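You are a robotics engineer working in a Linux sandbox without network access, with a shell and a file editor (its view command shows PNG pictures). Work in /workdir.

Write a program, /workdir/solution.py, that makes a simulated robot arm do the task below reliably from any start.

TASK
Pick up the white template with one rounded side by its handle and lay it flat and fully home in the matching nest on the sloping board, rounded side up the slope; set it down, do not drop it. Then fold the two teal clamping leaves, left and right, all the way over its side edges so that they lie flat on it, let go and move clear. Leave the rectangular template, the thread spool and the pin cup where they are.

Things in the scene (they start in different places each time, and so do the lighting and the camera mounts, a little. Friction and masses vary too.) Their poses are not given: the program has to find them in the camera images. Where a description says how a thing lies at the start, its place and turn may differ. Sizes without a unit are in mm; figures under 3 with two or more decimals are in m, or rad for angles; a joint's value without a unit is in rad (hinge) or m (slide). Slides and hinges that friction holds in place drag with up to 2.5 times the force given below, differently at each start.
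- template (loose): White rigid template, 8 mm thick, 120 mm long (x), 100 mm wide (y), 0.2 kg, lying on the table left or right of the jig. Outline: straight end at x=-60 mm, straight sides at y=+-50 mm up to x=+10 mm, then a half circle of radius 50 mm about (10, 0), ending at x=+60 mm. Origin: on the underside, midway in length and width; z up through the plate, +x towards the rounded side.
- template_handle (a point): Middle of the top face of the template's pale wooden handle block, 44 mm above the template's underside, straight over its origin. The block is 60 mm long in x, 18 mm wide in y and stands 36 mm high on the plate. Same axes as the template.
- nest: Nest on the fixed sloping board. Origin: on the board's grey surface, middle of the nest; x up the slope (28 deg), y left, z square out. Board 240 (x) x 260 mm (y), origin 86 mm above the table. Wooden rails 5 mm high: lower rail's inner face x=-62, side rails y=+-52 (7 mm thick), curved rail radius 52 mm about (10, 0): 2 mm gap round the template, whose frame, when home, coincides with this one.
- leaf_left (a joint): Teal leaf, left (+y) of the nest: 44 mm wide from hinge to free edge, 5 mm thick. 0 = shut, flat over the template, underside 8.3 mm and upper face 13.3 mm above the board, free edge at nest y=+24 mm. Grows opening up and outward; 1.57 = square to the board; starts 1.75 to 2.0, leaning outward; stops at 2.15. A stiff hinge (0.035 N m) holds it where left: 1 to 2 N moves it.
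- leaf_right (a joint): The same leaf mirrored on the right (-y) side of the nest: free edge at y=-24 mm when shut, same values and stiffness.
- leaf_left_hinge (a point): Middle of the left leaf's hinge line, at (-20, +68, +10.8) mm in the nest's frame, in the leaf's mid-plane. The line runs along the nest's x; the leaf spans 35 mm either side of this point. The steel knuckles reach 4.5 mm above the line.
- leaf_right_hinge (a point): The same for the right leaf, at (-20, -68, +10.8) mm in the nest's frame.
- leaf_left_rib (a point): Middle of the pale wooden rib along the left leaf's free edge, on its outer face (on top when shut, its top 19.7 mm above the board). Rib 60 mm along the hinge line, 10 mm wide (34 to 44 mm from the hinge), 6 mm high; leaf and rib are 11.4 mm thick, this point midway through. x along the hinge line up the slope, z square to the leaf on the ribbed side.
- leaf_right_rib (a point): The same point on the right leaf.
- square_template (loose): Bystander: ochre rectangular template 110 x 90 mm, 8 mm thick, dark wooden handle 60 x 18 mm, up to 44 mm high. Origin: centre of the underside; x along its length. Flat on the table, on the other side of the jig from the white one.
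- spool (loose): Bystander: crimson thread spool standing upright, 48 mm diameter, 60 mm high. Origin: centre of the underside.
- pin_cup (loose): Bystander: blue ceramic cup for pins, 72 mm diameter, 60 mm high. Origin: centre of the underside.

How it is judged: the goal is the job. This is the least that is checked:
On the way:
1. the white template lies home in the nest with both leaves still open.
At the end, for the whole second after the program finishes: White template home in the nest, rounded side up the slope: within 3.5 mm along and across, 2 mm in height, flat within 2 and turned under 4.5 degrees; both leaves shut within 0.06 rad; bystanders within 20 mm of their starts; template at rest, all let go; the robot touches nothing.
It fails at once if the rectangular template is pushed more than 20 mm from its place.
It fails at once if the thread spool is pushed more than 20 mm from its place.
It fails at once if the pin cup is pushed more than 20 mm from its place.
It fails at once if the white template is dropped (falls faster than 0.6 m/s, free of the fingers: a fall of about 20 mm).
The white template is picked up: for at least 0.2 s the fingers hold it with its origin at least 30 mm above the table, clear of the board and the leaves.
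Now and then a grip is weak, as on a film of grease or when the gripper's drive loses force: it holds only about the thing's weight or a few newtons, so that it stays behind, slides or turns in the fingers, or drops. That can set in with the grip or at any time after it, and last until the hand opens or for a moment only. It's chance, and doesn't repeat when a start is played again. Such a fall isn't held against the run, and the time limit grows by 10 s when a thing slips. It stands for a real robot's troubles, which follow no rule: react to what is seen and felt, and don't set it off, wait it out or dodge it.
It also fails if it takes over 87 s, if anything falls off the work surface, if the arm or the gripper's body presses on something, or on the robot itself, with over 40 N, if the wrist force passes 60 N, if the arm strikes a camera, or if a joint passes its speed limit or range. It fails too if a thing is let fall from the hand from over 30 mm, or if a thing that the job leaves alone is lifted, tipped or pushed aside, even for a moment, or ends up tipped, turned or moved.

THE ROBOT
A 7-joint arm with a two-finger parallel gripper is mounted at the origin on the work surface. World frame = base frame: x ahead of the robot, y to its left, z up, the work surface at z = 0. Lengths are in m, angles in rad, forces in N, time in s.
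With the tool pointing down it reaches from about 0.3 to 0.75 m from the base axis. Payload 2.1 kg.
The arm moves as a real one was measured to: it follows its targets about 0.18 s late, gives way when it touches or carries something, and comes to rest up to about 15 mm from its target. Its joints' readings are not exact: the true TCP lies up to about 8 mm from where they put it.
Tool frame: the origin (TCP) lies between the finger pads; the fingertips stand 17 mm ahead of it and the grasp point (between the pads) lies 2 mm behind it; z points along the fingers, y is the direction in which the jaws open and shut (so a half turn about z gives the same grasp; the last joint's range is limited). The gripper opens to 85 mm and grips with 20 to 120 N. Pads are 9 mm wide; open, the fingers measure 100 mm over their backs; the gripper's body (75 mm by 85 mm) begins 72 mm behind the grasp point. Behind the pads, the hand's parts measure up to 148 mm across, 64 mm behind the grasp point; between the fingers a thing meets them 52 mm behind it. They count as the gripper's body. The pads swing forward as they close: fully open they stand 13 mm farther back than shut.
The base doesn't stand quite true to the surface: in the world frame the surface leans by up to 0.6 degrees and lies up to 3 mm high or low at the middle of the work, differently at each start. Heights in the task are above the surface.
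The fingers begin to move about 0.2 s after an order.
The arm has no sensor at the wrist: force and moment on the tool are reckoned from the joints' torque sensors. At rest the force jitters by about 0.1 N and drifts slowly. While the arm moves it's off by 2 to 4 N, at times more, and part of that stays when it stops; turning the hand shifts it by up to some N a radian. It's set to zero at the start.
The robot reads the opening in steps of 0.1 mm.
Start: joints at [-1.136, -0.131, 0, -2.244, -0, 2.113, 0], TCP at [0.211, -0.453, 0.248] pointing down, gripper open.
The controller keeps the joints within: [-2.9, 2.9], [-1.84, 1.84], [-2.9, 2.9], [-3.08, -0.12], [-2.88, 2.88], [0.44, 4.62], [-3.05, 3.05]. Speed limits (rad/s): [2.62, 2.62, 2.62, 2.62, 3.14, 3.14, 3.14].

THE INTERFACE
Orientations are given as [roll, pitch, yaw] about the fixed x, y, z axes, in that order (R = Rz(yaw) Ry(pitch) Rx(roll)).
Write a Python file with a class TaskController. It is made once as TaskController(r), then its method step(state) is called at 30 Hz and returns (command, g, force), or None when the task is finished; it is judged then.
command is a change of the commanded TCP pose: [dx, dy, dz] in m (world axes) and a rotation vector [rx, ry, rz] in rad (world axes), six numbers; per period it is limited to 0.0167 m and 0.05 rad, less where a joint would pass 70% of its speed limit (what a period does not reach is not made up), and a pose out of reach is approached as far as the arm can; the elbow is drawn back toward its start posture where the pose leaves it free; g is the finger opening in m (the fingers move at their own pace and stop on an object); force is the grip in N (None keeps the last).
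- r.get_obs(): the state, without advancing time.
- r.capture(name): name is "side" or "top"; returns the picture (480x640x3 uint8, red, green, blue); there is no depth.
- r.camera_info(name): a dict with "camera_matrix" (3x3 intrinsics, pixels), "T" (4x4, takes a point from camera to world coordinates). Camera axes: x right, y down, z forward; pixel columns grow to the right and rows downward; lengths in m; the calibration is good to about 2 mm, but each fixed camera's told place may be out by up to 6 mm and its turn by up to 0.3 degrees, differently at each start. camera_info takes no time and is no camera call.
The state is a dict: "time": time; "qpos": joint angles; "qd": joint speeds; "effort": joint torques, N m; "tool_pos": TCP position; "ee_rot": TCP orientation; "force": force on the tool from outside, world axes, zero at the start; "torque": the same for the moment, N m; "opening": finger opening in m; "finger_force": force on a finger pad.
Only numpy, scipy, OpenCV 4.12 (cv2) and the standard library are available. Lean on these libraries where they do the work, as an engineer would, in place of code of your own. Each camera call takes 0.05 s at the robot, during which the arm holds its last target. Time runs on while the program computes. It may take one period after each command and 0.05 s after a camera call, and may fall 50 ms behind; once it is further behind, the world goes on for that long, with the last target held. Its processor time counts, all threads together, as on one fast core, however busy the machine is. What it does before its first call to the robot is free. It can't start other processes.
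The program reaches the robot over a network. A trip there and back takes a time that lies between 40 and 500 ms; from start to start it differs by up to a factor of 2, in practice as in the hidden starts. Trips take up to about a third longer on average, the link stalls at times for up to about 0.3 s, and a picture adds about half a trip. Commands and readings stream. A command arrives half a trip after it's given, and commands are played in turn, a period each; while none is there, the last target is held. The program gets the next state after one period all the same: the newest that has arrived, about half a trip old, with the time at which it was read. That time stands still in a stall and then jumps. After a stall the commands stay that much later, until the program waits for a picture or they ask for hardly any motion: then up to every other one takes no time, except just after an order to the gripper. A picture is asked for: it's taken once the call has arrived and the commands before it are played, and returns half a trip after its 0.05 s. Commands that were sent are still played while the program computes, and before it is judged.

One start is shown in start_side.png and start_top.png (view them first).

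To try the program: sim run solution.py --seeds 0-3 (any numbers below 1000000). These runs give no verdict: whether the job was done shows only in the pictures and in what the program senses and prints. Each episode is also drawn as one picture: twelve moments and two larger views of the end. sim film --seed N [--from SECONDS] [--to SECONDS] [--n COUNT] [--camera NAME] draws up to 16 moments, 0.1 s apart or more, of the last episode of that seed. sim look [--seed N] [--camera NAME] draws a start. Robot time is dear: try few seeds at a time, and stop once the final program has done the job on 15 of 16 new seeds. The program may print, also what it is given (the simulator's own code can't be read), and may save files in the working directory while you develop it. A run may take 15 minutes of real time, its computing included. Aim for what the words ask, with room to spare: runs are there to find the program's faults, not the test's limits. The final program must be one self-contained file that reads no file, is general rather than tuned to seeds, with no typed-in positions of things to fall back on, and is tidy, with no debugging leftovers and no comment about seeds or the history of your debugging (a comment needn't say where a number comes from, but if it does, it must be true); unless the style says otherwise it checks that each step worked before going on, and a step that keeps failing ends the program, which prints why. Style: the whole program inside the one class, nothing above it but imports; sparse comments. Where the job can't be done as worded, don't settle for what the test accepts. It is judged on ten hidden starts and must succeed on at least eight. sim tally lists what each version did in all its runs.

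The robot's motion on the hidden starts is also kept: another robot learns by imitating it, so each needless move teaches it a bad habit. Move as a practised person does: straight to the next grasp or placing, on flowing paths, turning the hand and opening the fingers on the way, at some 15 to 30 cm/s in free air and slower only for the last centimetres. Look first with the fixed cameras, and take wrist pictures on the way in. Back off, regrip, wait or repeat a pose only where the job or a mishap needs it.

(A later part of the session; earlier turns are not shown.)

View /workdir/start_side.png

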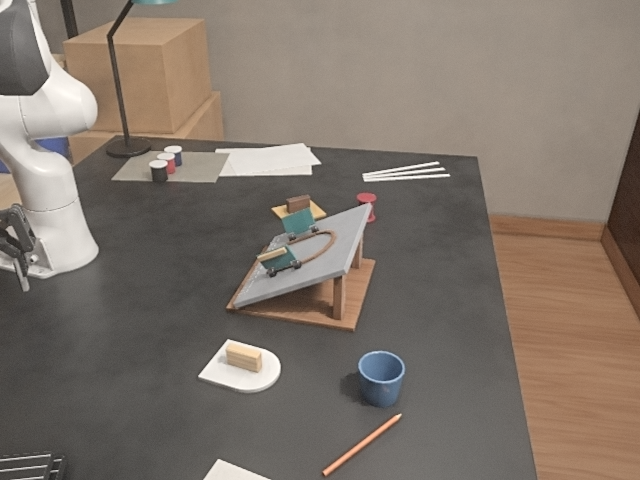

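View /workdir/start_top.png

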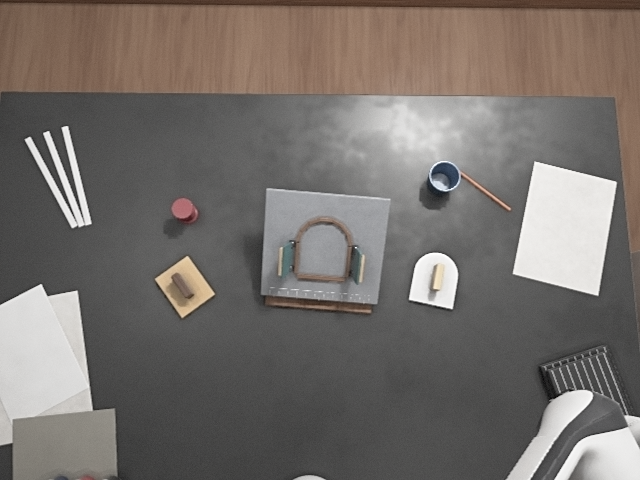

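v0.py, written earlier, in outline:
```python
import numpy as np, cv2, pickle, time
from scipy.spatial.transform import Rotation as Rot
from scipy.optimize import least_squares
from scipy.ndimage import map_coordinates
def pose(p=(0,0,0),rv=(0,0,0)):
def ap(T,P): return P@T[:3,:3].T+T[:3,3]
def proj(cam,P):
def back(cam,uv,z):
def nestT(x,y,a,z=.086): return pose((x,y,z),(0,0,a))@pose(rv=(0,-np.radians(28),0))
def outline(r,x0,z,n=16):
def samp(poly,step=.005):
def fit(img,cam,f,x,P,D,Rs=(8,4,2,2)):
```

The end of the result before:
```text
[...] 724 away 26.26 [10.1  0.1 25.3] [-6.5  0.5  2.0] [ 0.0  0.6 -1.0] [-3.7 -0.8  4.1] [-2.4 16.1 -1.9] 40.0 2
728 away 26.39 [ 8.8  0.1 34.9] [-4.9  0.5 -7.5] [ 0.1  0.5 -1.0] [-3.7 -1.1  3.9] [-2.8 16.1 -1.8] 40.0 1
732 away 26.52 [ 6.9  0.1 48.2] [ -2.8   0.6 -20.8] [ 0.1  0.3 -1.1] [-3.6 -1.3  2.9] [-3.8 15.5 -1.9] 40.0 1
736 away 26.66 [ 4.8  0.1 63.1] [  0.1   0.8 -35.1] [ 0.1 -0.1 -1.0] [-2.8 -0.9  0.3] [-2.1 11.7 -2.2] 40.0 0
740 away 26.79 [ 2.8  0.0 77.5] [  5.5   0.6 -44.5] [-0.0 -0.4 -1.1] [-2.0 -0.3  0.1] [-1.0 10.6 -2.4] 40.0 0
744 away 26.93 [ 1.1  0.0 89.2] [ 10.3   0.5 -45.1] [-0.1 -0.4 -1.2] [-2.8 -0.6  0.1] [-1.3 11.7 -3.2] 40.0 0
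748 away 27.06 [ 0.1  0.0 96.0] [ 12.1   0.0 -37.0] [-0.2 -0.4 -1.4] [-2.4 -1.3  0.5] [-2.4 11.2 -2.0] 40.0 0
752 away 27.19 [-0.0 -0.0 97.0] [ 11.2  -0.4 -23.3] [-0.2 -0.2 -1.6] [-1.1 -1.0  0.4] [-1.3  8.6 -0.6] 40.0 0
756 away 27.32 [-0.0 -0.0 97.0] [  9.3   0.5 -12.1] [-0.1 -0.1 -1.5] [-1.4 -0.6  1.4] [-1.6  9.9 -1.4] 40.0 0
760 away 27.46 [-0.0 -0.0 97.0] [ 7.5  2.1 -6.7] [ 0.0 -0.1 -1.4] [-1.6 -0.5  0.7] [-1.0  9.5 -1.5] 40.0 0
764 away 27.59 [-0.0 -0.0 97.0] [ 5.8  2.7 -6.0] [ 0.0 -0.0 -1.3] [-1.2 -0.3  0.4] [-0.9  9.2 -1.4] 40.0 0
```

View /workdir/pics/film_15_6.png

```bash
cd /workdir; cat > pv.py <<'E'
from v0 import *
rows=[]
for s in (6,0):
    log,pics,N,P=pickle.load(open(f'data/e{s}.pkl','rb'))
    for c in ('top','side'):
        rows.append(np.hstack([draw(d[c],d[c+'_i'],[],proj(d[c+'_i'],N[:3,3]+N[:3,2]*.04),3,80) for d in pics[2:]]))
cv2.imwrite('z.png',np.vstack(rows))
E
python pv.py
```

View /workdir/z.png

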